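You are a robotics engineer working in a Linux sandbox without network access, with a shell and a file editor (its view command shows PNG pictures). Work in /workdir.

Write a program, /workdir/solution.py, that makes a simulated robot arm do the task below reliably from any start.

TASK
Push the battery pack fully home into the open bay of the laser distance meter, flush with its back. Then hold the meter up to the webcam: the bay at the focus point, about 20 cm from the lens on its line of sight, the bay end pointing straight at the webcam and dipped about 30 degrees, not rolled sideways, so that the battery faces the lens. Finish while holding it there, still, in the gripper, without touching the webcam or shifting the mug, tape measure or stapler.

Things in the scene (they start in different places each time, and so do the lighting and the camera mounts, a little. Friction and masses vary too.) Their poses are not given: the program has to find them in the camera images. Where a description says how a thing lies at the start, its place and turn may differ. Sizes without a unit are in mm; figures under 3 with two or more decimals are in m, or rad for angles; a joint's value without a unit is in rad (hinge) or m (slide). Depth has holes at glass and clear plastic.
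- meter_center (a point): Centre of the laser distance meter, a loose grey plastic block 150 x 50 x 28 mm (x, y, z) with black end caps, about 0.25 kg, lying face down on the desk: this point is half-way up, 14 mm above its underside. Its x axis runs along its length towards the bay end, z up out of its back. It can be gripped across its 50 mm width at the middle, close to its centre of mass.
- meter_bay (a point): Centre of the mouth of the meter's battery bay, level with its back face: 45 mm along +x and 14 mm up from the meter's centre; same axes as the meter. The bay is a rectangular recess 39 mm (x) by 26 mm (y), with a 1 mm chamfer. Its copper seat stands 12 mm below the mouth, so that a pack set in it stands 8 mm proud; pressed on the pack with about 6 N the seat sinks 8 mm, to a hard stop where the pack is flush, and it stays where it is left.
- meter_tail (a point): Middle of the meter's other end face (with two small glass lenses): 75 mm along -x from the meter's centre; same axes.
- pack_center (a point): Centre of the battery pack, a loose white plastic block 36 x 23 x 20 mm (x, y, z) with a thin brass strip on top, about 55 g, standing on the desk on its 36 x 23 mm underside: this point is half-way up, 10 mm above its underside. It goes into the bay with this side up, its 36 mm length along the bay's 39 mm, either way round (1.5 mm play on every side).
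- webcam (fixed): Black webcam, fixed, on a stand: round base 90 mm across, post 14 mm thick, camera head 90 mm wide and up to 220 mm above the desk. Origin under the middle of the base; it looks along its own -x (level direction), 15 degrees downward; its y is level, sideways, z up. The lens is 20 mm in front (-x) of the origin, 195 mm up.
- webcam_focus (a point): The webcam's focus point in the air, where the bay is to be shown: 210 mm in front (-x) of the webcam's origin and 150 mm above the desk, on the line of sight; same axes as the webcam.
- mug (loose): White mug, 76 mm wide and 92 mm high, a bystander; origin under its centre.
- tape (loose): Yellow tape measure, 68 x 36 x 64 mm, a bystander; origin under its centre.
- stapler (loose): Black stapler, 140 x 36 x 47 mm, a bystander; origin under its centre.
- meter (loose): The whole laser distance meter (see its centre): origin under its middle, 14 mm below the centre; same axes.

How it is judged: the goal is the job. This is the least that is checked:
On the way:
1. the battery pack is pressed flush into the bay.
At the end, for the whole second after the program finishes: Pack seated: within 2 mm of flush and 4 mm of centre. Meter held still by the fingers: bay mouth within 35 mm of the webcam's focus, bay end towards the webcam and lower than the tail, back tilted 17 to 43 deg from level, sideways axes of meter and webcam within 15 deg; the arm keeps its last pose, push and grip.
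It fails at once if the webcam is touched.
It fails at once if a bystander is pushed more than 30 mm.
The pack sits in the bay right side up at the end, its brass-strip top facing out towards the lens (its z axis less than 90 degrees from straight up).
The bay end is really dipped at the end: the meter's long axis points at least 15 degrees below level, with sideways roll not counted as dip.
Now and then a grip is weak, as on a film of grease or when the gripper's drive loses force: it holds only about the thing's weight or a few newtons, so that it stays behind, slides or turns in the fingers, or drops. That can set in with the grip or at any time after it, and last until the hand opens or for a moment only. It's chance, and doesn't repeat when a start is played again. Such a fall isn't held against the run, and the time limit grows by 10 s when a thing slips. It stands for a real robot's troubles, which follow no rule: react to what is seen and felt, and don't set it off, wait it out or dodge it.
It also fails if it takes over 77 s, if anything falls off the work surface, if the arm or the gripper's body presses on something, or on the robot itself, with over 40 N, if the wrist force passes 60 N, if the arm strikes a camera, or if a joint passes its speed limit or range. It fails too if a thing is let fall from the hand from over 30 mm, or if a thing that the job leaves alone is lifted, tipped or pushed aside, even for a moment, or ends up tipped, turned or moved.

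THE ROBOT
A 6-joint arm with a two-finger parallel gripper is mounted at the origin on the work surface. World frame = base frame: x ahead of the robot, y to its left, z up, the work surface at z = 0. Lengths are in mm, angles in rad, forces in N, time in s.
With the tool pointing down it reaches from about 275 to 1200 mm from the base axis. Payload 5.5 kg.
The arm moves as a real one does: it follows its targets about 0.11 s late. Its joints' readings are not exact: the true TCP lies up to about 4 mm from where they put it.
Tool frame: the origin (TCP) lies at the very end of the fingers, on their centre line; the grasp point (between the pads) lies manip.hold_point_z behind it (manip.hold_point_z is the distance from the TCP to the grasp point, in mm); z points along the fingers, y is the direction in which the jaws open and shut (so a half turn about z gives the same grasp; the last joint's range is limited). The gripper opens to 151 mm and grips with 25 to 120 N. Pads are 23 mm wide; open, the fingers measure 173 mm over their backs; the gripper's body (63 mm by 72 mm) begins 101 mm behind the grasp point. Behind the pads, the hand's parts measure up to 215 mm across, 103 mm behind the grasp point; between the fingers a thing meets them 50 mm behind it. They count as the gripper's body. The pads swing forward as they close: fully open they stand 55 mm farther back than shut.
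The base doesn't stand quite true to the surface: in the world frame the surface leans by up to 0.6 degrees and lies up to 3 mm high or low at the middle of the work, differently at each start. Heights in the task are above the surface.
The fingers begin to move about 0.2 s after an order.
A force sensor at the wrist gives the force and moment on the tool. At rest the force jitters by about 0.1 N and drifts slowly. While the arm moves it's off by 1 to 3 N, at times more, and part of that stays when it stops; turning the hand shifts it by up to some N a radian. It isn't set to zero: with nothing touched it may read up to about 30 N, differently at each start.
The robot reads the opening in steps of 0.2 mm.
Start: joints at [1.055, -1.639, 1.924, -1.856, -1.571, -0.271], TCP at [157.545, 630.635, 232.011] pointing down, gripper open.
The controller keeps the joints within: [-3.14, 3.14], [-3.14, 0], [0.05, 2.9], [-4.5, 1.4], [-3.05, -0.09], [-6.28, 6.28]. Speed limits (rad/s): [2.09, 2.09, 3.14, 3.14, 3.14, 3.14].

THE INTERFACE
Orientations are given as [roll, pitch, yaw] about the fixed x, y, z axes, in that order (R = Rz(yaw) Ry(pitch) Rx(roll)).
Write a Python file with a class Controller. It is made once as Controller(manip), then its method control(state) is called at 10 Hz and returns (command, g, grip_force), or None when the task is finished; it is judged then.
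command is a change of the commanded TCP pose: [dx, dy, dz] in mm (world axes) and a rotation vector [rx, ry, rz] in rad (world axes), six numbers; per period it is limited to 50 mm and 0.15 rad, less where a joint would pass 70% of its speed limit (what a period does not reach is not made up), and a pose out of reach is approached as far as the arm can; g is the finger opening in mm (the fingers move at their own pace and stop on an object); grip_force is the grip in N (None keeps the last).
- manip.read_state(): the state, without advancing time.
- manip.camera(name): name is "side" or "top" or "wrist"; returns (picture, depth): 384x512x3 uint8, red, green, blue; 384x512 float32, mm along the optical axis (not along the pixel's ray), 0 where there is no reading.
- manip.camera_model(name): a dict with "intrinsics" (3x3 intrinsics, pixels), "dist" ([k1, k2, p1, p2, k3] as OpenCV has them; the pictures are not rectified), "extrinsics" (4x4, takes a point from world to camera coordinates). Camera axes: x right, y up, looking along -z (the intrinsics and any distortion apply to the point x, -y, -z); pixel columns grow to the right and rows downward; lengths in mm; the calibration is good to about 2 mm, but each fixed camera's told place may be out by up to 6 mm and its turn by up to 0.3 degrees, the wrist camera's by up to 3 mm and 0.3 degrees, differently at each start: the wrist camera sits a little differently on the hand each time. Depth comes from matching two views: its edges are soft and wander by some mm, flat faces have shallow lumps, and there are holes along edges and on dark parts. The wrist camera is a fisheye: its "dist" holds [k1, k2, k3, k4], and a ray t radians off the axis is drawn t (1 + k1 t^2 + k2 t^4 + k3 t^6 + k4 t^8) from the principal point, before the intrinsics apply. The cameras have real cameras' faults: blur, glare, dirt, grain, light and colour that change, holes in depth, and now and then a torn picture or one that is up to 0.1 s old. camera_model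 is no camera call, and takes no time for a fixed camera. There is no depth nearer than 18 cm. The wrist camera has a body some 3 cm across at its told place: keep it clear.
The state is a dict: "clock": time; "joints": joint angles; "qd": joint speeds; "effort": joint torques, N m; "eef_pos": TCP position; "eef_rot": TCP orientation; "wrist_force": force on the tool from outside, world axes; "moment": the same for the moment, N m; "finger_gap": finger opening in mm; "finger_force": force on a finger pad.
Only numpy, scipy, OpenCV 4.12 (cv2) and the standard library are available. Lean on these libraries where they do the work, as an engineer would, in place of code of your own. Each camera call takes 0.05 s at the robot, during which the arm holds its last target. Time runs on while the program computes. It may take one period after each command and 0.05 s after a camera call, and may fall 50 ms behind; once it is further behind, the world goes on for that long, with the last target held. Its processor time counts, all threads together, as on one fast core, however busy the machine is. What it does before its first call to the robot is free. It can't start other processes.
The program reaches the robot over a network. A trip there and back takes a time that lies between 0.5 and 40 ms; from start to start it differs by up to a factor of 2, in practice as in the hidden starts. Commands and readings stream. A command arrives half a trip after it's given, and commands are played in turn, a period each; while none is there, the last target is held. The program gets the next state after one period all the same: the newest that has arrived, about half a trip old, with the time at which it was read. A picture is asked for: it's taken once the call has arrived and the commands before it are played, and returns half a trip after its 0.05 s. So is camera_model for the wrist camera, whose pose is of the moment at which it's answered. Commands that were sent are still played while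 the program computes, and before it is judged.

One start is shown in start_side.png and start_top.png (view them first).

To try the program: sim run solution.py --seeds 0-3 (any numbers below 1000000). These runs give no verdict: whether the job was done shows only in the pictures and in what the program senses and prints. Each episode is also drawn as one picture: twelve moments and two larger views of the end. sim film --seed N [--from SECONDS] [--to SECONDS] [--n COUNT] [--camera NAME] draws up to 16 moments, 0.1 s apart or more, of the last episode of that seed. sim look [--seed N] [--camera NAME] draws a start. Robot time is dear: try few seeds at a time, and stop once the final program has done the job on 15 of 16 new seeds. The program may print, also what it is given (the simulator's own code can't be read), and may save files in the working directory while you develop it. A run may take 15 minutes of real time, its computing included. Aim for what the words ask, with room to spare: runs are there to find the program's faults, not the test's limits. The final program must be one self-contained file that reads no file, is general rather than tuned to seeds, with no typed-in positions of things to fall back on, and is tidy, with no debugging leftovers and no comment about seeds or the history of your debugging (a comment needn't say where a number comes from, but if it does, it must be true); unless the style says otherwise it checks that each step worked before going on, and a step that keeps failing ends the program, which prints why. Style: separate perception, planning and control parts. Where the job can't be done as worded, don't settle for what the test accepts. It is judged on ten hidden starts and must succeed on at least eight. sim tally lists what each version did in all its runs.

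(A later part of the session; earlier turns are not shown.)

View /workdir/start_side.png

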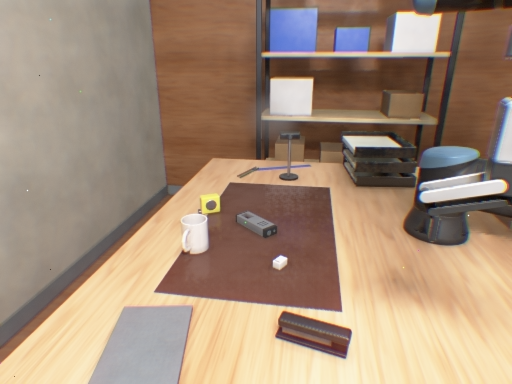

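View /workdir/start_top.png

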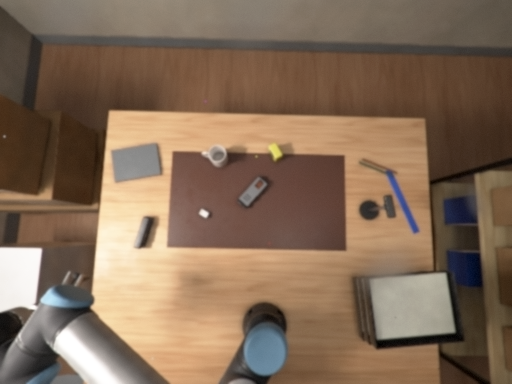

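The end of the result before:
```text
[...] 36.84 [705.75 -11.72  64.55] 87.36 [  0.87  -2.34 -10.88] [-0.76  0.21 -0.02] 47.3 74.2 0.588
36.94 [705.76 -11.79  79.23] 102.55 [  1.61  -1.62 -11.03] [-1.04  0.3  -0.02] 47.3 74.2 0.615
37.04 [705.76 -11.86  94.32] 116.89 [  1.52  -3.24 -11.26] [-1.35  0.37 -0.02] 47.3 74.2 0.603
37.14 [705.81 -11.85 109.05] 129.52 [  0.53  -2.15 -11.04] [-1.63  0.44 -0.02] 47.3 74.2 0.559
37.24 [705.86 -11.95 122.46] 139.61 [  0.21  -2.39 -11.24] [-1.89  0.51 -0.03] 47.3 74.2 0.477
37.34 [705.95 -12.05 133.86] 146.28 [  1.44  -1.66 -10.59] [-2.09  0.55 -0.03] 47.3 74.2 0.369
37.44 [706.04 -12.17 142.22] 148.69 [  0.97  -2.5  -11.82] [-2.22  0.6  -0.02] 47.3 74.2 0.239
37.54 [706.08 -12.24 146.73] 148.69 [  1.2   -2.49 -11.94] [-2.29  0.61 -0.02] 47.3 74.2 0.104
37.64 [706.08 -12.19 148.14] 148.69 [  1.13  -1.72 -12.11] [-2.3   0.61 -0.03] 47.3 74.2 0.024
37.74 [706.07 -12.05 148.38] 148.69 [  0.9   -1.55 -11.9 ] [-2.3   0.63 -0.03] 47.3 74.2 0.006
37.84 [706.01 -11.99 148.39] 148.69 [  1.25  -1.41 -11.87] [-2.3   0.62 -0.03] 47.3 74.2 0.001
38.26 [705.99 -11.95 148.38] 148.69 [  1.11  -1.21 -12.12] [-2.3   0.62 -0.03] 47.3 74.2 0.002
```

```bash
cd /workdir; cat > dev/v5.py <<'E'
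import sys,glob,cv2,numpy as np
sys.path[:0]=['dev','.'];import rd,off,solution as S
rows=[];C=None
for f in sys.argv[1:]:
    L=rd.load(f);V=rd.views(L)
    if C is None: F=off.Fake({n:m for k,n,m in L if k=='model'});C=S.Cameras(F)
    row=[]
    for n,fr,m,st in V[2:6]:
        im=np.mean([x[0] for x in fr],0).astype(np.uint8)[125:225,225:295,::-1];row.append(cv2.resize(im,None,fx=4,fy=4,interpolation=cv2.INTER_CUBIC))
    rows.append(np.hstack(row))
cv2.imwrite('pics/t.png',np.vstack(rows))
E
python3 dev/v5.py data/r_*.pkl; ls data/r_*
```

View /workdir/pics/t.png

```text
data/r_1799217507167941104.pkl
data/r_1799217507197558888.pkl
data/r_1799217507497857614.pkl
data/r_1799217507579091045.pkl
```

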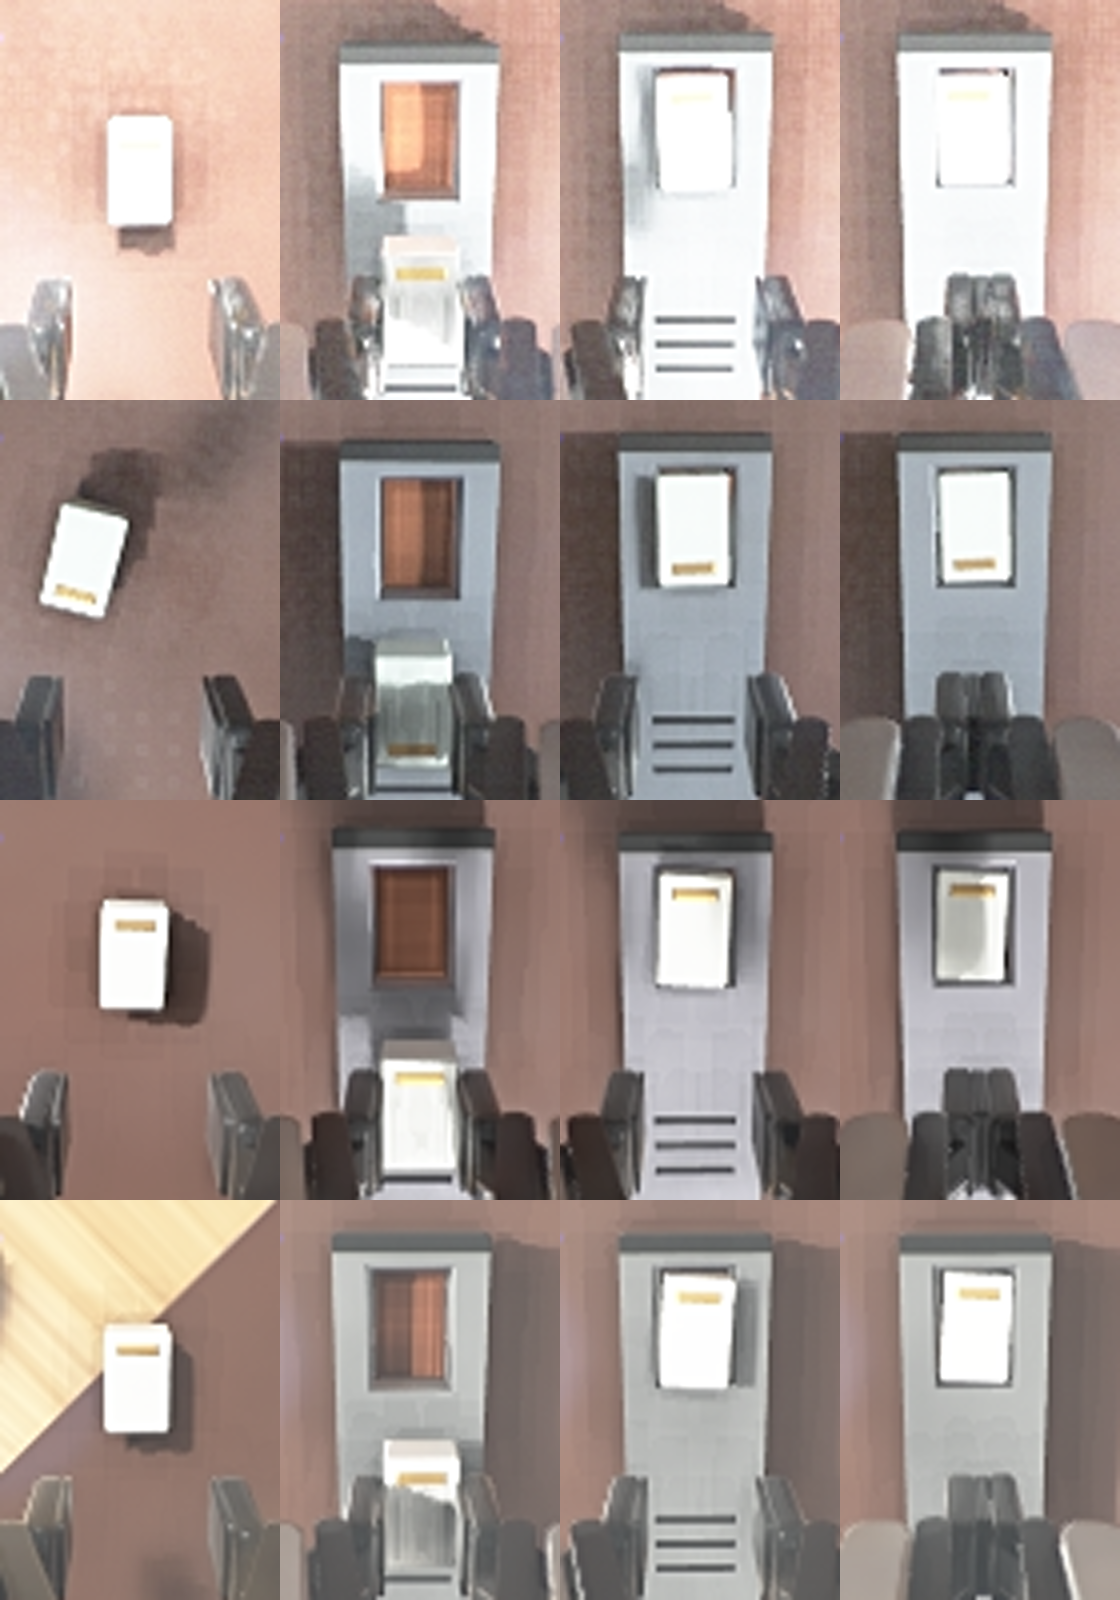

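```bash
cd /workdir; python3 - <<'E'
s=open('solution.py').read()
head=s[:s.index('# ---------------------------------------------------------------------------------------\n# Planning')]
head=head.replace('''    length: float          # of the part that can be seen
    points: np.ndarray
''','''    front: float           # x of its edge on the wrist camera's side
''').replace('''    return Held(frame.shifted((rear + front) / 2, between_pads[:, 1].mean()), front - rear,
                local[within])
''','''    return Held(frame.shifted((rear + front) / 2, between_pads[:, 1].mean()), x0 + front)


def shows_brass(view, face, size):
    """Whether a yellow strip crosses the white face with this pose and size."""
    local = face.to_local(view.points)
    colours = view.colour[(outside_rectangle(local, size) < -3) & (np.abs(local[..., 2]) < 3.5)]
    yellow = colours[:, :2].mean(axis=1) - colours[:, 2]
    return len(yellow) > 20 and np.percentile(yellow, 96) - np.median(yellow) > 22
''').replace('''np.where(on_meter, METER[2], 0) > 10''','''np.where(on_meter, METER[2] - 5, 0) > 10''').replace("view.points[view.heights > 12]","view.points[view.heights > 10]")
head=head.replace('''    def turned(self, angle):''','''    def raised(self, z):
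        return self.at_height(self.pos[2] + z)

    def pitched(self, pitch):
        return replace(self, pitch=pitch)

    def turned(self, angle):''')
tail='''# ---------------------------------------------------------------------------------------
# Planning
# ---------------------------------------------------------------------------------------

OPENING = 20.0             # how much wider than a thing the fingers open for it
PACK_BITE = 9.5            # TCP below the top face when gripping
METER_BITE = 25.0
ROLL_PITCH = np.pi / 4     # the hand swings from one side to the other to roll the pack
YAW_LIMIT = 4.6            # keeps the last joint in range anywhere in front of the robot


@dataclass(frozen=True)
class Load:
    """A block as gripped: its extent along the hand's x, y and z."""
    length: float
    width: float
    thickness: float
    bite: float


METER_LOAD = Load(*METER, METER_BITE)


def hand_shape(gap, load=None):
    """Upright cylinders (x, y, bottom, radius) that cover the hand, wrist and load."""
    parts = [(0, 0, z, 50) for z in (100, 160, 220, 280)]
    parts += [(50, 0, 190, 35), (90, 0, 200, 25), (0, 0, 350, 140)]
    for side in (-1, 1):
        parts += [(x, side * (gap / 2 + 5), 0, 6) for x in (-6, 6)]
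        parts.append((0, side * (gap / 2 + 10), 35, 26))
    if load is not None:
        reach = load.length / 2 - 10
        parts += [(x, 0, load.bite - load.thickness, np.hypot(load.width / 2, 18))
                  for x in np.linspace(-reach, reach, 5)]
    return np.array(parts, dtype=float)


def unwound(goal, start, period=2 * np.pi):
    """The goal with its yaw, known up to period, as near the start's as the last joint allows."""
    yaw = start.yaw + wrap(goal.yaw - start.yaw, period)
    if abs(yaw) > YAW_LIMIT:
        yaw -= period * np.sign(yaw)
    return replace(goal, yaw=yaw)


def survey_pose(first, second, height, start):
    """A hand pose from which the wrist camera has both places side by side in view."""
    line = second[:2] - first[:2]
    centre = first[:2] + line * min(0.5, 120 / max(np.linalg.norm(line), 1.0))
    across = Pose(np.array([*centre, height]), np.arctan2(line[1], line[0]) + np.pi / 2)
    return unwound(across, start, np.pi).shifted(x=-70)


def bay_lookout(meter, turn, height, distance=50.0):
    """A hand pose with the bay clear of the fingers, nearly under the wrist camera."""
    return meter.shifted(x=BAY_X, z=height).turned(turn).shifted(x=-distance)


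def meter_grip(meter, side):
    return meter.shifted(x=BALANCE_X, z=-METER_BITE).turned(side)


class Planner:
    """Hand poses and paths that keep clear of the things on the desk."""
    MARGIN = 20.0

    def __init__(self, obstacles, webcam):
        head = [webcam.to_world([x, y, WEBCAM_HEIGHT + 5])
                for x in (-35, -10, 15) for y in np.linspace(-55, 55, 8)]
        self.obstacles = np.vstack([obstacles, head])
        self.webcam = webcam

    def _separations(self, hand, shape, meter):
        """Sideways and upward gaps between each part of the hand and each obstacle."""
        tops = self.obstacles
        if meter is not None:
            grid = np.mgrid[-0.5:0.5:26j, -0.5:0.5:9j, 0:1].reshape(3, -1).T
            tops = np.vstack([tops, meter.to_world(grid * METER)])
        tops = tops[np.linalg.norm(tops[:, :2] - hand.pos[:2], axis=1)
                    < 220 + 350 * abs(np.sin(hand.pitch))]
        parts, radii = hand.to_world(shape[:, :3]), shape[:, 3:]
        return (cdist(parts[:, :2], tops[:, :2]) - radii,
                parts[:, 2:] - radii * abs(np.sin(hand.pitch)) - tops[:, 2])

    def room(self, hand, shape, meter=None):
        """Distance from the hand to the nearest obstacle."""
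        return np.maximum(*self._separations(hand, shape, meter)).min(initial=100.0)

    def route(self, start, goal, shape, meter=None):
        """Up, across and down, crossing as low as is clear but not below either end."""
        height = max(start.pos[2], goal.pos[2])
        span = np.linalg.norm(goal.pos - start.pos) + 100 * abs(goal.yaw - start.yaw)
        for t in np.linspace(0, 1, int(span / 20) + 2):
            aside, above = self._separations(start.blend(goal, t).at_height(height), shape, meter)
            height += 10 - above[aside < self.MARGIN].min(initial=10.0)
        return [start.at_height(height), goal.at_height(height), goal]

    def pack_grip(self, pack, meter, start):
        """Hand pose for gripping the pack, and whether that is across its length."""
        over_meter = outside_rectangle(meter.to_local(pack.pose.pos), METER) < -2
        z = max(pack.pose.pos[2] - PACK_BITE, meter.pos[2] + 3 if over_meter else -np.inf)
        options = []
        for crosswise in (False, True):
            shape = hand_shape(pack.size[0 if crosswise else 1] + OPENING)
            for turn in np.array([0, np.pi]) + crosswise * np.pi / 2:
                for slide in (0, -4, 4):
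                    hand = unwound(pack.pose.turned(turn).shifted(x=slide).at_height(z), start)
                    cost = (abs(hand.yaw - start.yaw) + 4 * crosswise + abs(slide) / 2
                            + 2 * max(0.0, 6 - self.room(hand, shape, meter)))
                    options.append((cost, hand, crosswise))
        return min(options, key=lambda option: option[0])[1:]

    def meter_side(self, meter):
        """0 to work with the wrist camera over the bay end, pi if the tail end is roomier."""
        shape = hand_shape(METER[1] + OPENING)
        rooms = [min(self.room(meter_grip(meter, side), shape),
                     self.room(meter.shifted(x=BAY_X).turned(side), shape))
                 for side in (0.0, np.pi)]
        return 0.0 if rooms[0] > min(rooms[1] - 1, 1.5 * self.MARGIN) else np.pi

    def landing(self, hand, origin, load, meter):
        """The nearest clear place for the load on the way back to where it was picked up."""
        shape = hand_shape(load.width + OPENING, load)
        for t in np.linspace(0, 0.9, 10):
            spot = hand.pitched(0.0).blend(origin, t).at_height(origin.pos[2])
            if self.room(spot.raised(-20), shape, meter) > self.MARGIN:
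                return spot
        return origin

    def rolling_spot(self, home, meter):
        """A place near home for rolling the pack, x pointing away from the robot's base."""
        shape = hand_shape(PACK[0] + OPENING)
        options = []
        for offset in np.mgrid[-80:81:40, -120:121:40, 0:1].reshape(3, -1).T:
            pos = home.pos + offset
            spot = Pose(pos, np.arctan2(pos[1], pos[0]))
            room = min(self.room(spot.turned(turn).pitched(ROLL_PITCH).raised(-15), shape, meter)
                       for turn in (-np.pi / 2, np.pi / 2))
            if np.hypot(*pos[:2]) > REACH[0] + 150:
                options.append((np.linalg.norm(offset) / 20 - min(room, self.MARGIN), spot))
        return min(options, key=lambda option: option[0])[1]

    def showing_pose(self, side, slide=np.zeros(3), turn=0.0):
        """The hand pose that puts the bay at the focus, bay end dipped towards the lens.

        slide and turn say how the meter has moved in the hand since it was gripped.
        """
        bay = Pose(self.webcam.to_world(FOCUS), self.webcam.yaw, DIP)
        above_tcp = bay.shifted(x=BALANCE_X - BAY_X).pos
        hand = Pose(above_tcp, bay.yaw + side, DIP * np.cos(side) - turn)
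        return hand.shifted(*-slide).shifted(z=-METER_BITE)


# ---------------------------------------------------------------------------------------
# Control
# ---------------------------------------------------------------------------------------

class Arm:
    """Motions, as generators that yield one command per period."""
    FAST = 450.0
    TURN_RATE = 1.35
    JOINT_RATE = 1.9
    BUMP = 15.0
    LIGHT_GRIP = 25.0

    def __init__(self, state):
        self.state = state
        self.target = self.pose
        self.opening = self.gap
        self.grip_force = self.LIGHT_GRIP
        self.load = None
        self.watch_force = False

    @property
    def pose(self):
        _, pitch, yaw = self.state["eef_rot"]
        return Pose(np.array(self.state["eef_pos"]), yaw, pitch)

    @property
    def gap(self):
        return self.state["finger_gap"]

    def step(self, target=None):
        """One period towards target, keeping watch over the grip."""
        start, target = self.target, target or self.target
        target = start.blend(target, 49 / max(49, np.linalg.norm(target.pos - start.pos)))
        turn = (target.rotation * start.rotation.inv()).as_rotvec()
        pad_force = self.state["finger_force"]
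        self.target = target
        yield np.concatenate([target.pos - start.pos, turn]), self.opening, self.grip_force
        if self.load is None:
            return
        if self.gap < self.load.width - 12:
            raise Dropped("it slipped out of the fingers")
        if self.watch_force and max(pad_force, self.state["finger_force"]) < self.grip_force / 3:
            raise GripWeak("the fingers have lost their force")

    def move(self, goal, speed=FAST):
        """Straight to goal, easing in and out; backs off if it bumps into something."""
        start = self.target
        distance = np.linalg.norm(goal.pos - start.pos)
        angle = abs(goal.yaw - start.yaw) + abs(goal.pitch - start.pitch)
        if distance < 0.05 and angle < 1e-4:
            return
        radius = min(np.hypot(*start.blend(goal, t).pos[:2]) for t in np.linspace(0, 1, 5))
        duration = max(1.5 * distance / speed, 1.5 * angle / self.TURN_RATE,
                       1.5 * (angle + distance / radius) / self.JOINT_RATE,
                       np.sqrt(2 * distance / speed), np.sqrt(angle),
                       2 * abs(goal.pitch - start.pitch))
        count = int(np.ceil(duration / PERIOD))
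        forces = [self.state["wrist_force"]] * 4
        for t in np.arange(1, count + 1) / count:
            yield from self.step(start.blend(goal, t * t * (3 - 2 * t)))
            push = self.state["wrist_force"] - forces[-4]
            forces.append(self.state["wrist_force"])
            if np.linalg.norm(push) > self.BUMP:
                away = self.pose.pos + 3 * push / np.linalg.norm(push)
                yield from self.step(replace(self.target, pos=away))
                raise StepFailed("the hand bumped into something")

    def settle(self):
        """Wait for the arm to come to rest on its target."""
        still = 0
        for _ in range(10):
            still = still + 1 if np.abs(self.state["qd"]).max() < 0.012 else 0
            if still > 1 and np.linalg.norm(self.pose.pos - self.target.pos) < 1.5:
                return
            yield from self.step()
        reached = self.pose
        self.target = replace(reached, yaw=self.target.yaw + wrap(reached.yaw - self.target.yaw))
        raise StepFailed("the arm did not reach its target")

    def rest_force(self):
        yield from self.settle()
        first = self.state["wrist_force"][2]
        yield from self.step()
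        return (first + self.state["wrist_force"][2]) / 2

    def feel_down(self, stages, force, rest_force):
        """Creep down through stages of (z, speed). Returns the height at which force was met.

        Contacts are stiff and the arm lags, so the target is withdrawn at once on contact.
        """
        for z, speed in stages:
            while self.target.pos[2] > z + 0.01:
                yield from self.step(self.target.raised(-min(self.target.pos[2] - z,
                                                             speed * PERIOD)))
                if self.state["wrist_force"][2] - rest_force > force:
                    touch = self.pose.pos[2]
                    yield from self.step(self.target.at_height(touch + 0.3))
                    return touch
        return None

    def set_fingers(self, opening):
        self.load, self.opening, self.grip_force = None, opening, self.LIGHT_GRIP
        for _ in range(25):
            if abs(self.gap - opening) < 1.5:
                return
            yield from self.step()
        raise StepFailed("the fingers are blocked")

    def grip(self, load, force=LIGHT_GRIP):
        """Close lightly first, since closing pads also press the thing onto the desk."""
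        self.opening, self.grip_force = 0.0, self.LIGHT_GRIP
        gaps = []
        while len(gaps) < 5 or (np.ptp(gaps[-2:]) > 0.5 and len(gaps) < 20):
            yield from self.step()
            gaps.append(self.gap)
        if not load.width - 9 < self.gap < load.width + 6:
            raise StepFailed(f"the fingers closed to {self.gap:.0f} mm, not {load.width:.0f}")
        self.load, self.grip_force, self.watch_force = load, force, False
        yield from self.step(self.target.raised(0.5))
        while force > self.LIGHT_GRIP and self.state["finger_force"] < force / 2 and len(gaps) < 12:
            yield from self.step()
            gaps.append(self.gap)
        self.watch_force = True


class Job:
    """The steps of the job. Each checks its result and returns the step that follows."""
    MAX_FAILURES = 3
    MAX_RUNS = 7
    CARRY_SPEED = 280.0
    METER_GRIP = 70.0
    FLUSH = 1.2
    REGRIP_TIME = 24.0

    def __init__(self, cameras, arm):
        self.cameras, self.arm = cameras, arm
        self.planner = self.meter = self.pack = None
        self.pack_home = None      # hand pose at the pack's first place
        self.origin = None         # hand pose at which the load may always be set down
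        self.side = 0.0            # turn of the hand against the meter
        self.proud = None          # height of the pack in the bay above the meter's back
        self.pack_fell = self.pack_inverted = self.pack_staged = False
        self.surveys = 0

    def report(self, text):
        print(f"{self.arm.state['clock']:5.1f} s  {text}")

    def run(self):
        runs, failures = Counter(), Counter()
        step = self.find_things
        while step is not None:
            name = step.__name__
            runs[name] += 1
            if runs[name] > self.MAX_RUNS:
                self.report(f"giving up: {name} keeps having to be repeated")
                return
            try:
                step = yield from step()
            except StepFailed as failure:
                self.report(f"{name} failed: {failure}")
                failures[name] += 1
                if failures[name] == self.MAX_FAILURES:
                    self.report(f"giving up: {name} keeps failing")
                    return
                if isinstance(failure, Dropped):
                    self.arm.load = None
                step = self.recover if self.planner else self.find_things

    # Building blocks

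    def look(self):
        yield from self.arm.settle()
        return self.cameras.view("wrist", self.arm.pose.pos[2] - 16)

    def look_at_load(self):
        view = yield from self.look()
        return view, measure_held(view, self.arm.pose, self.arm.load.length)

    def meter_on_desk(self):
        return None if self.arm.load is METER_LOAD else self.meter

    def travel(self, goal, descend=True):
        arm = self.arm
        shape = hand_shape(max(arm.gap, arm.opening), arm.load)
        route = self.planner.route(arm.target, unwound(goal, arm.target), shape,
                                   self.meter_on_desk())
        for waypoint in route if descend else route[:-1]:
            yield from arm.move(waypoint, arm.FAST if arm.load is None else self.CARRY_SPEED)

    def pick(self, hand, load, force):
        """Lower the open fingers around the load, by feel where they have little room."""
        arm = self.arm
        arm.opening = load.width + OPENING
        yield from self.travel(hand.raised(load.bite + 14))
        yield from arm.set_fingers(arm.opening)
        meter = None if load is METER_LOAD else self.meter
        if self.planner.room(hand, hand_shape(arm.opening), meter) < 2:
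            rest = yield from arm.rest_force()
            if (yield from arm.feel_down([(hand.pos[2], 4.0)], 4.0, rest)) is not None:
                raise StepFailed("there is no room for the fingers")
        yield from arm.move(unwound(hand, arm.target), 80.0)
        yield from arm.settle()
        yield from arm.grip(load, force)

    def put_down(self, gap_below):
        """Lower the load until it meets the desk, expected gap_below under it, and let go."""
        arm = self.arm
        end = arm.target.pos[2] - gap_below
        yield from arm.move(arm.target.raised(-max(0.0, gap_below - 4)), 120.0)
        rest = yield from arm.rest_force()
        yield from arm.feel_down([(end - 1, 3.5)], 2.5, rest)
        yield from arm.set_fingers(arm.load.width + OPENING)

    def set_down(self, spot):
        """Put the load on the desk at spot, however it has moved in the fingers."""
        arm = self.arm
        arm.watch_force = False
        if np.linalg.norm(spot.pos - arm.target.pos) > 30:
            yield from self.travel(spot.raised(35))
        view = yield from self.look()
        try:
            top = measure_held(view, arm.pose, arm.load.length).top
        except GripWeak:
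            top = Pose(np.array([0.0, 0.0, arm.load.bite - 10]))
        yield from arm.move(arm.target.pitched(-np.clip(top.pitch, -0.6, 0.6)))
        centre = arm.target.to_world(top.pos)
        yield from self.put_down(centre[2] - arm.load.thickness - plane_z(view.desk, centre))

    # Steps

    def find_things(self):
        arm = self.arm
        if self.pack is None:
            view = self.cameras.view("top", WEBCAM_HEIGHT + 30)
            self.head, self.meter = find_webcam_head(view), find_meter(view)
            self.pack = find_pack(view, self.meter)
            if self.pack is None:
                raise StepFailed("the pack is not to be seen")
            self.obstacles = find_obstacles(view, self.meter, self.pack.pose)
            self.pack_home = self.pack.pose.raised(-PACK_BITE)

        arm.opening = PACK[1] + OPENING
        yield from arm.move(survey_pose(self.head.pos, self.meter.pos, WEBCAM_HEIGHT + 50, arm.target))
        view = yield from self.look()
        webcam = measure_webcam(view)
        self.meter = survey_meter(view)
        self.planner = Planner(self.obstacles, webcam)
        self.report(f"webcam at {webcam.pos[:2].round()}, {np.degrees(webcam.yaw):.0f} deg; "
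                    f"meter at {self.meter.pos[:2].round()}, "
                    f"{np.degrees(wrap(self.meter.yaw)):.0f} deg; "
                    f"pack at {self.pack.pose.pos[:2].round()}")
        return self.pick_pack

    def pick_pack(self):
        arm = self.arm
        hand, _ = self.planner.pack_grip(self.pack, self.meter, arm.target)
        arm.opening = PACK[1] + OPENING
        yield from self.travel(hand.shifted(x=-35, z=55))
        view = yield from self.look()
        pack = find_pack(view, self.meter, near=self.pack.pose)
        if pack is None:
            raise StepFailed("the pack is not where it was")
        self.pack = pack
        on_meter = outside_rectangle(self.meter.to_local(pack.pose.pos), METER) < 0
        stance = pack.height - METER[2] * on_meter
        flat = not self.pack_fell or -2.0 < stance - PACK[2] < 1.1
        if self.pack_staged and (self.pack_inverted or not flat):
            return self.roll_pack

        hand, crosswise = self.planner.pack_grip(pack, self.meter, arm.target)
        size = PACK if flat else PACK[[1, 2, 0]] if pack.size[0] < 29 else PACK[[0, 2, 1]]
        load = Load(*size[[1, 0, 2] if crosswise else [0, 1, 2]], PACK_BITE)
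        self.origin = unwound(replace(self.pack_home, yaw=hand.yaw), hand)
        yield from self.pick(hand, load, arm.LIGHT_GRIP)
        self.pack_staged = False
        self.report(f"pack gripped, gap {arm.gap:.1f} mm")

        if flat and self.pack_fell and not shows_brass(view, pack.pose, PACK):
            # Glare can hide the strip; between the fingers it lies in shade.
            view, held = yield from self.look_at_load()
            face = replace(arm.pose, pos=arm.pose.to_world(held.top.pos))
            self.pack_inverted = not shows_brass(view, face, (load.length, load.width))
        return self.insert_pack if flat and not self.pack_inverted else self.stage_pack

    def stage_pack(self):
        """Put a pack that is not upright where it can be rolled, long side towards the base."""
        arm = self.arm
        load = arm.load
        spot = self.planner.rolling_spot(self.pack_home, self.meter)
        hand = spot.turned(0.0 if load.length > load.width else np.pi / 2)
        yield from self.set_down(unwound(hand, arm.target, np.pi).raised(load.thickness - PACK[2]))
        self.pack = replace(self.pack, pose=spot.raised(PACK_BITE + load.thickness - PACK[2]))
        self.pack_staged = True
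        self.report("pack was not upright; set down in the open")
        return self.pick_pack

    def roll_pack(self):
        """Grip the pack aslant from the strip's side and swing over, turning that side up."""
        arm, pack = self.arm, self.pack
        width = PACK[0] if pack.size[0] > 29 else PACK[1]
        depth = PACK[1] if self.pack_inverted else PACK[2]
        centre = unwound(pack.pose.raised(-pack.height / 2).turned(np.pi / 2), arm.target, np.pi)
        arm.opening = width + OPENING
        yield from self.travel(centre.raised(50))
        yield from arm.move(centre.pitched(ROLL_PITCH).shifted(z=45))
        view = yield from self.look()
        near_side = centre.shifted(x=depth / 2).pitched(np.pi / 2)
        pitch = ROLL_PITCH if shows_brass(view, near_side, (pack.height, width)) else -ROLL_PITCH

        hand = centre.pitched(pitch).shifted(z=2)
        yield from arm.move(hand.shifted(z=43))
        yield from arm.move(hand, 80.0)
        yield from arm.settle()
        yield from arm.grip(Load(depth, width, pack.height, 0.0))
        arm.watch_force = False
        yield from arm.move(hand.raised(18), 100.0)
        yield from arm.move(centre.pitched(-pitch).shifted(z=2).raised(18))
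        yield from arm.move(arm.target.raised(-16 - (pack.height - depth) / 2), 80.0)
        yield from arm.set_fingers(width + OPENING)
        yield from arm.move(arm.target.shifted(z=45))
        yield from arm.move(centre.raised(55))
        self.pack_inverted = False
        self.report("pack rolled a quarter turn")
        return self.pick_pack

    def insert_pack(self):
        arm = self.arm
        load = arm.load
        turn = self.planner.meter_side(self.meter) + (load.length < load.width) * np.pi / 2
        for distance in (50, 58, 44):
            yield from self.travel(bay_lookout(self.meter, turn, 24, distance))
            arm.watch_force = False
            view, held = yield from self.look_at_load()
            if abs(held.top.pitch) > np.radians(5):
                raise GripWeak("the pack has turned in the fingers")
            self.meter, level, _ = inspect_bay(view, self.meter)
            if level > -SEAT_DEPTH / 2:
                raise StepFailed("the bay is not open")

            foot = held.top.shifted(z=-PACK[2]).pos
            mouth = unwound(self.meter.shifted(x=BAY_X).turned(turn).shifted(*-foot), arm.target)
            z = mouth.pos[2]
            yield from arm.move(mouth.raised(8), 150.0)
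            yield from arm.move(mouth.raised(1.8), 60.0)
            rest = yield from arm.rest_force()
            touch = yield from arm.feel_down([(z - 1.8, 3.0), (z - 7, 6.0)], 5.0, rest)
            if touch is None or touch < z - 4:
                yield from arm.set_fingers(load.width + 10)
                self.report("pack set in the bay")
                return self.check_bay
            self.report("pack caught on the rim of the bay")
        raise StepFailed("the pack does not go into the bay")

    def check_bay(self):
        self.side = self.planner.meter_side(self.meter)
        yield from self.travel(bay_lookout(self.meter, self.side, 36))
        view = yield from self.look()
        self.meter, self.proud, uneven = inspect_bay(view, self.meter)
        if self.proud < -SEAT_DEPTH / 2:
            raise StepFailed("the bay is empty")
        if self.proud > PACK[2] - SEAT_DEPTH + 1.8 or uneven > 4:
            pack = find_pack(view, self.meter)
            if pack is None:
                raise StepFailed("the pack does not lie level in the bay")
            self.report("pack lies askew on the bay")
            self.pack, self.pack_fell = pack, True
            return self.pick_pack
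        self.report(f"pack stands {self.proud:.1f} mm proud of the back")
        return self.pick_meter if self.proud < self.FLUSH else self.press_pack

    def press_pack(self):
        arm = self.arm
        top = unwound(self.meter.shifted(x=BAY_X, z=self.proud).turned(self.side), arm.target)
        arm.opening = 0.0
        yield from arm.move(top.raised(14), 200.0)
        yield from arm.set_fingers(0.0)
        yield from arm.move(top.raised(4.5), 70.0)
        rest = yield from arm.rest_force()
        touch = yield from arm.feel_down([(top.pos[2] - 6, 3.5)], 2.0, rest)
        if touch is None:
            raise StepFailed("the fingertips did not meet the pack")
        flush = touch - self.proud
        stop = yield from arm.feel_down([(flush + 1.2, 4.0), (flush - 3, 1.8)], 14.0, rest)
        if stop is None:
            raise StepFailed("the pack did not come to a stop")
        self.report(f"pack pressed {touch - stop:.1f} mm to a hard stop")
        return self.check_bay

    def pick_meter(self):
        hand = meter_grip(self.meter, self.side)
        yield from self.pick(hand, METER_LOAD, self.METER_GRIP)
        self.origin = self.arm.target
        self.report(f"meter gripped, gap {self.arm.gap:.1f} mm")
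        return self.show_meter

    def meter_slip(self, gripped):
        """How the meter has slid and turned in the fingers since it was as in gripped."""
        _, held = yield from self.look_at_load()
        slide = np.array([held.front - gripped.front, 0.0, held.top.pos[2] - gripped.top.pos[2]])
        turn = held.top.pitch - gripped.top.pitch
        time_left = TIME_LIMIT + SLIP_ALLOWANCE - self.arm.state["clock"]
        if time_left > self.REGRIP_TIME and (np.linalg.norm(slide) > 2.5 or abs(turn) > 0.035):
            raise GripWeak(f"the meter has slid {np.linalg.norm(slide):.0f} mm and turned "
                           f"{np.degrees(turn):.0f} deg in the fingers")
        return slide, turn

    def show_meter(self):
        arm = self.arm
        _, gripped = yield from self.look_at_load()
        yield from arm.move(arm.target.raised(18), 120.0)
        yield from self.meter_slip(gripped)
        goal = self.planner.showing_pose(self.side)
        yield from self.travel(goal.pitched(0.0).at_height(arm.target.pos[2]), descend=False)
        slide, turn = yield from self.meter_slip(gripped)
        for _ in range(3):
            goal = unwound(self.planner.showing_pose(self.side, slide, turn), arm.target)
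            yield from arm.move(goal, 200.0)
            before = slide, turn
            slide, turn = yield from self.meter_slip(gripped)
            if np.linalg.norm(slide - before[0]) < 1.5 and abs(turn - before[1]) < 0.02:
                self.report(f"meter held still at the focus, hand at {arm.pose.pos.round()}")
                return None
        raise GripWeak("the meter keeps moving in the fingers")

    def recover(self):
        """Empty the hand, find meter and pack afresh, and go on from what is found."""
        arm = self.arm
        last = arm.target.pos
        if arm.load is not None:
            try:
                yield from self.set_down(self.planner.landing(arm.target, self.origin, arm.load,
                                                              self.meter_on_desk()))
                last = arm.target.pos
            except Dropped:
                arm.load = None
        arm.opening = max(arm.gap, PACK[1] + OPENING)
        yield from arm.move(arm.target.raised(45))
        self.surveys += 1
        lookout = survey_pose(last, self.meter.pos, 130 + 50 * self.surveys, arm.target)
        yield from self.travel(lookout)
        view = yield from self.look()
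        self.meter = survey_meter(view)
        pack = find_pack(view, self.meter)
        self.pack_staged = False
        if pack is None or np.linalg.norm(self.meter.to_local(pack.pose.pos)[:2] - [BAY_X, 0]) < 8:
            return self.check_bay
        self.pack_fell |= bool(np.linalg.norm(pack.pose.pos - self.pack.pose.pos) > 8)
        self.pack = pack
        self.report(f"pack found at {pack.pose.pos.round()}")
        return self.pick_pack


class Controller:
    def __init__(self, manip):
        self.cameras = Cameras(manip)
        self.arm = self.commands = None

    def control(self, state):
        if self.arm is None:
            self.arm = Arm(state)
            self.commands = Job(self.cameras, self.arm).run()
        self.arm.state = state
        return next(self.commands, None)
'''
head=head.replace("TIME_LIMIT = 77.0\n","TIME_LIMIT = 77.0\nSLIP_ALLOWANCE = 10.0\n")
open('solution.py','w').write(head+tail)
E
rm data/r_*; sim run dev/logged.py --seeds 0,4,5,6
```

```text
seed 0: ran (43.95 s, 0.49 s of it while the program computed)
  peaks (forces smoothed over 0.04 s; joint_speed as a share of its limit): {'wrist_N': 21.18, 'joint_speed': 0.54}
  printed:
    /workdir/data/r_1799218027014729327.pkl
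      3.7 s  webcam at [ 645. -259.], -104 deg; meter at [547. -50.], -141 deg; pack at [525. 267.]
      9.9 s  pack gripped, gap 21.0 mm
     18.1 s  pack set in the bay
     19.4 s  pack stands 7.7 mm proud of the back
     26.6 s  pack pressed 7.8 mm to a hard stop
     26.8 s  check_bay failed: the hand bumped into something
     33.5 s  pack stands 0.1 mm proud of the back
     36.4 s  meter gripped, gap 47.3 mm
     42.3 s  meter held still at the focus, hand at [708. -13. 148.]
seed 4: ran (43.43 s, 0.47 s of it while the program computed)
  peaks (forces smoothed over 0.04 s; joint_speed as a share of its limit): {'wrist_N': 18.17, 'joint_speed': 0.56}
  printed:
    /workdir/data/r_1799218027010998369.pkl
      3.8 s  webcam at [ 635. -327.], -90 deg; meter at [516. 126.], -116 deg; pack at [551. 413.]
     10.7 s  pack gripped, gap 21.3 mm
     19.0 s  pack set in the bay
     20.3 s  pack stands 7.8 mm proud of the back
     26.5 s  pack pressed 7.9 mm to a hard stop
     26.7 s  check_bay failed: the hand bumped into something
     33.5 s  pack stands 0.2 mm proud of the back
     36.4 s  meter gripped, gap 47.8 mm
     41.7 s  meter held still at the focus, hand at [636. -73. 147.]
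seed 5: ran (43.09 s, 0.33 s of it while the program computed)
  peaks (forces smoothed over 0.04 s; joint_speed as a share of its limit): {'wrist_N': 16.14, 'joint_speed': 0.6}
  printed:
    /workdir/data/r_1799218027010939927.pkl
      3.9 s  webcam at [ 580. -403.], -98 deg; meter at [546. -18.], -178 deg; pack at [504. 191.]
     11.0 s  pack gripped, gap 21.3 mm
     18.0 s  pack set in the bay
     19.3 s  pack stands 7.4 mm proud of the back
     25.9 s  pack pressed 7.6 mm to a hard stop
     26.1 s  check_bay failed: the hand bumped into something
     33.0 s  pack stands 0.2 mm proud of the back
     35.9 s  meter gripped, gap 47.6 mm
     41.5 s  meter held still at the focus, hand at [ 615. -151.  142.]
seed 6: ran (46.24 s, 0.48 s of it while the program computed)
  peaks (forces smoothed over 0.04 s; joint_speed as a share of its limit): {'wrist_N': 17.08, 'joint_speed': 0.63}
  printed:
    /workdir/data/r_1799218027011121822.pkl
      3.7 s  webcam at [ 517. -332.], -80 deg; meter at [521.  13.], 69 deg; pack at [524. 308.]
     10.5 s  pack gripped, gap 21.0 mm
     18.6 s  pack set in the bay
     19.9 s  pack stands 7.8 mm proud of the back
     27.6 s  pack pressed 7.9 mm to a hard stop
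     27.8 s  check_bay failed: the hand bumped into something
     34.6 s  pack stands 0.2 mm proud of the back
     37.6 s  meter gripped, gap 47.3 mm
     44.6 s  meter held still at the focus, hand at [472. -81. 152.]
seed 0 drawn, picture: /workdir/pics/film_18_0.png
seed 4 drawn, picture: /workdir/pics/film_18_4.png
seed 5 drawn, picture: /workdir/pics/film_18_5.png
seed 6 drawn, picture: /workdir/pics/film_18_6.png
4 run
```

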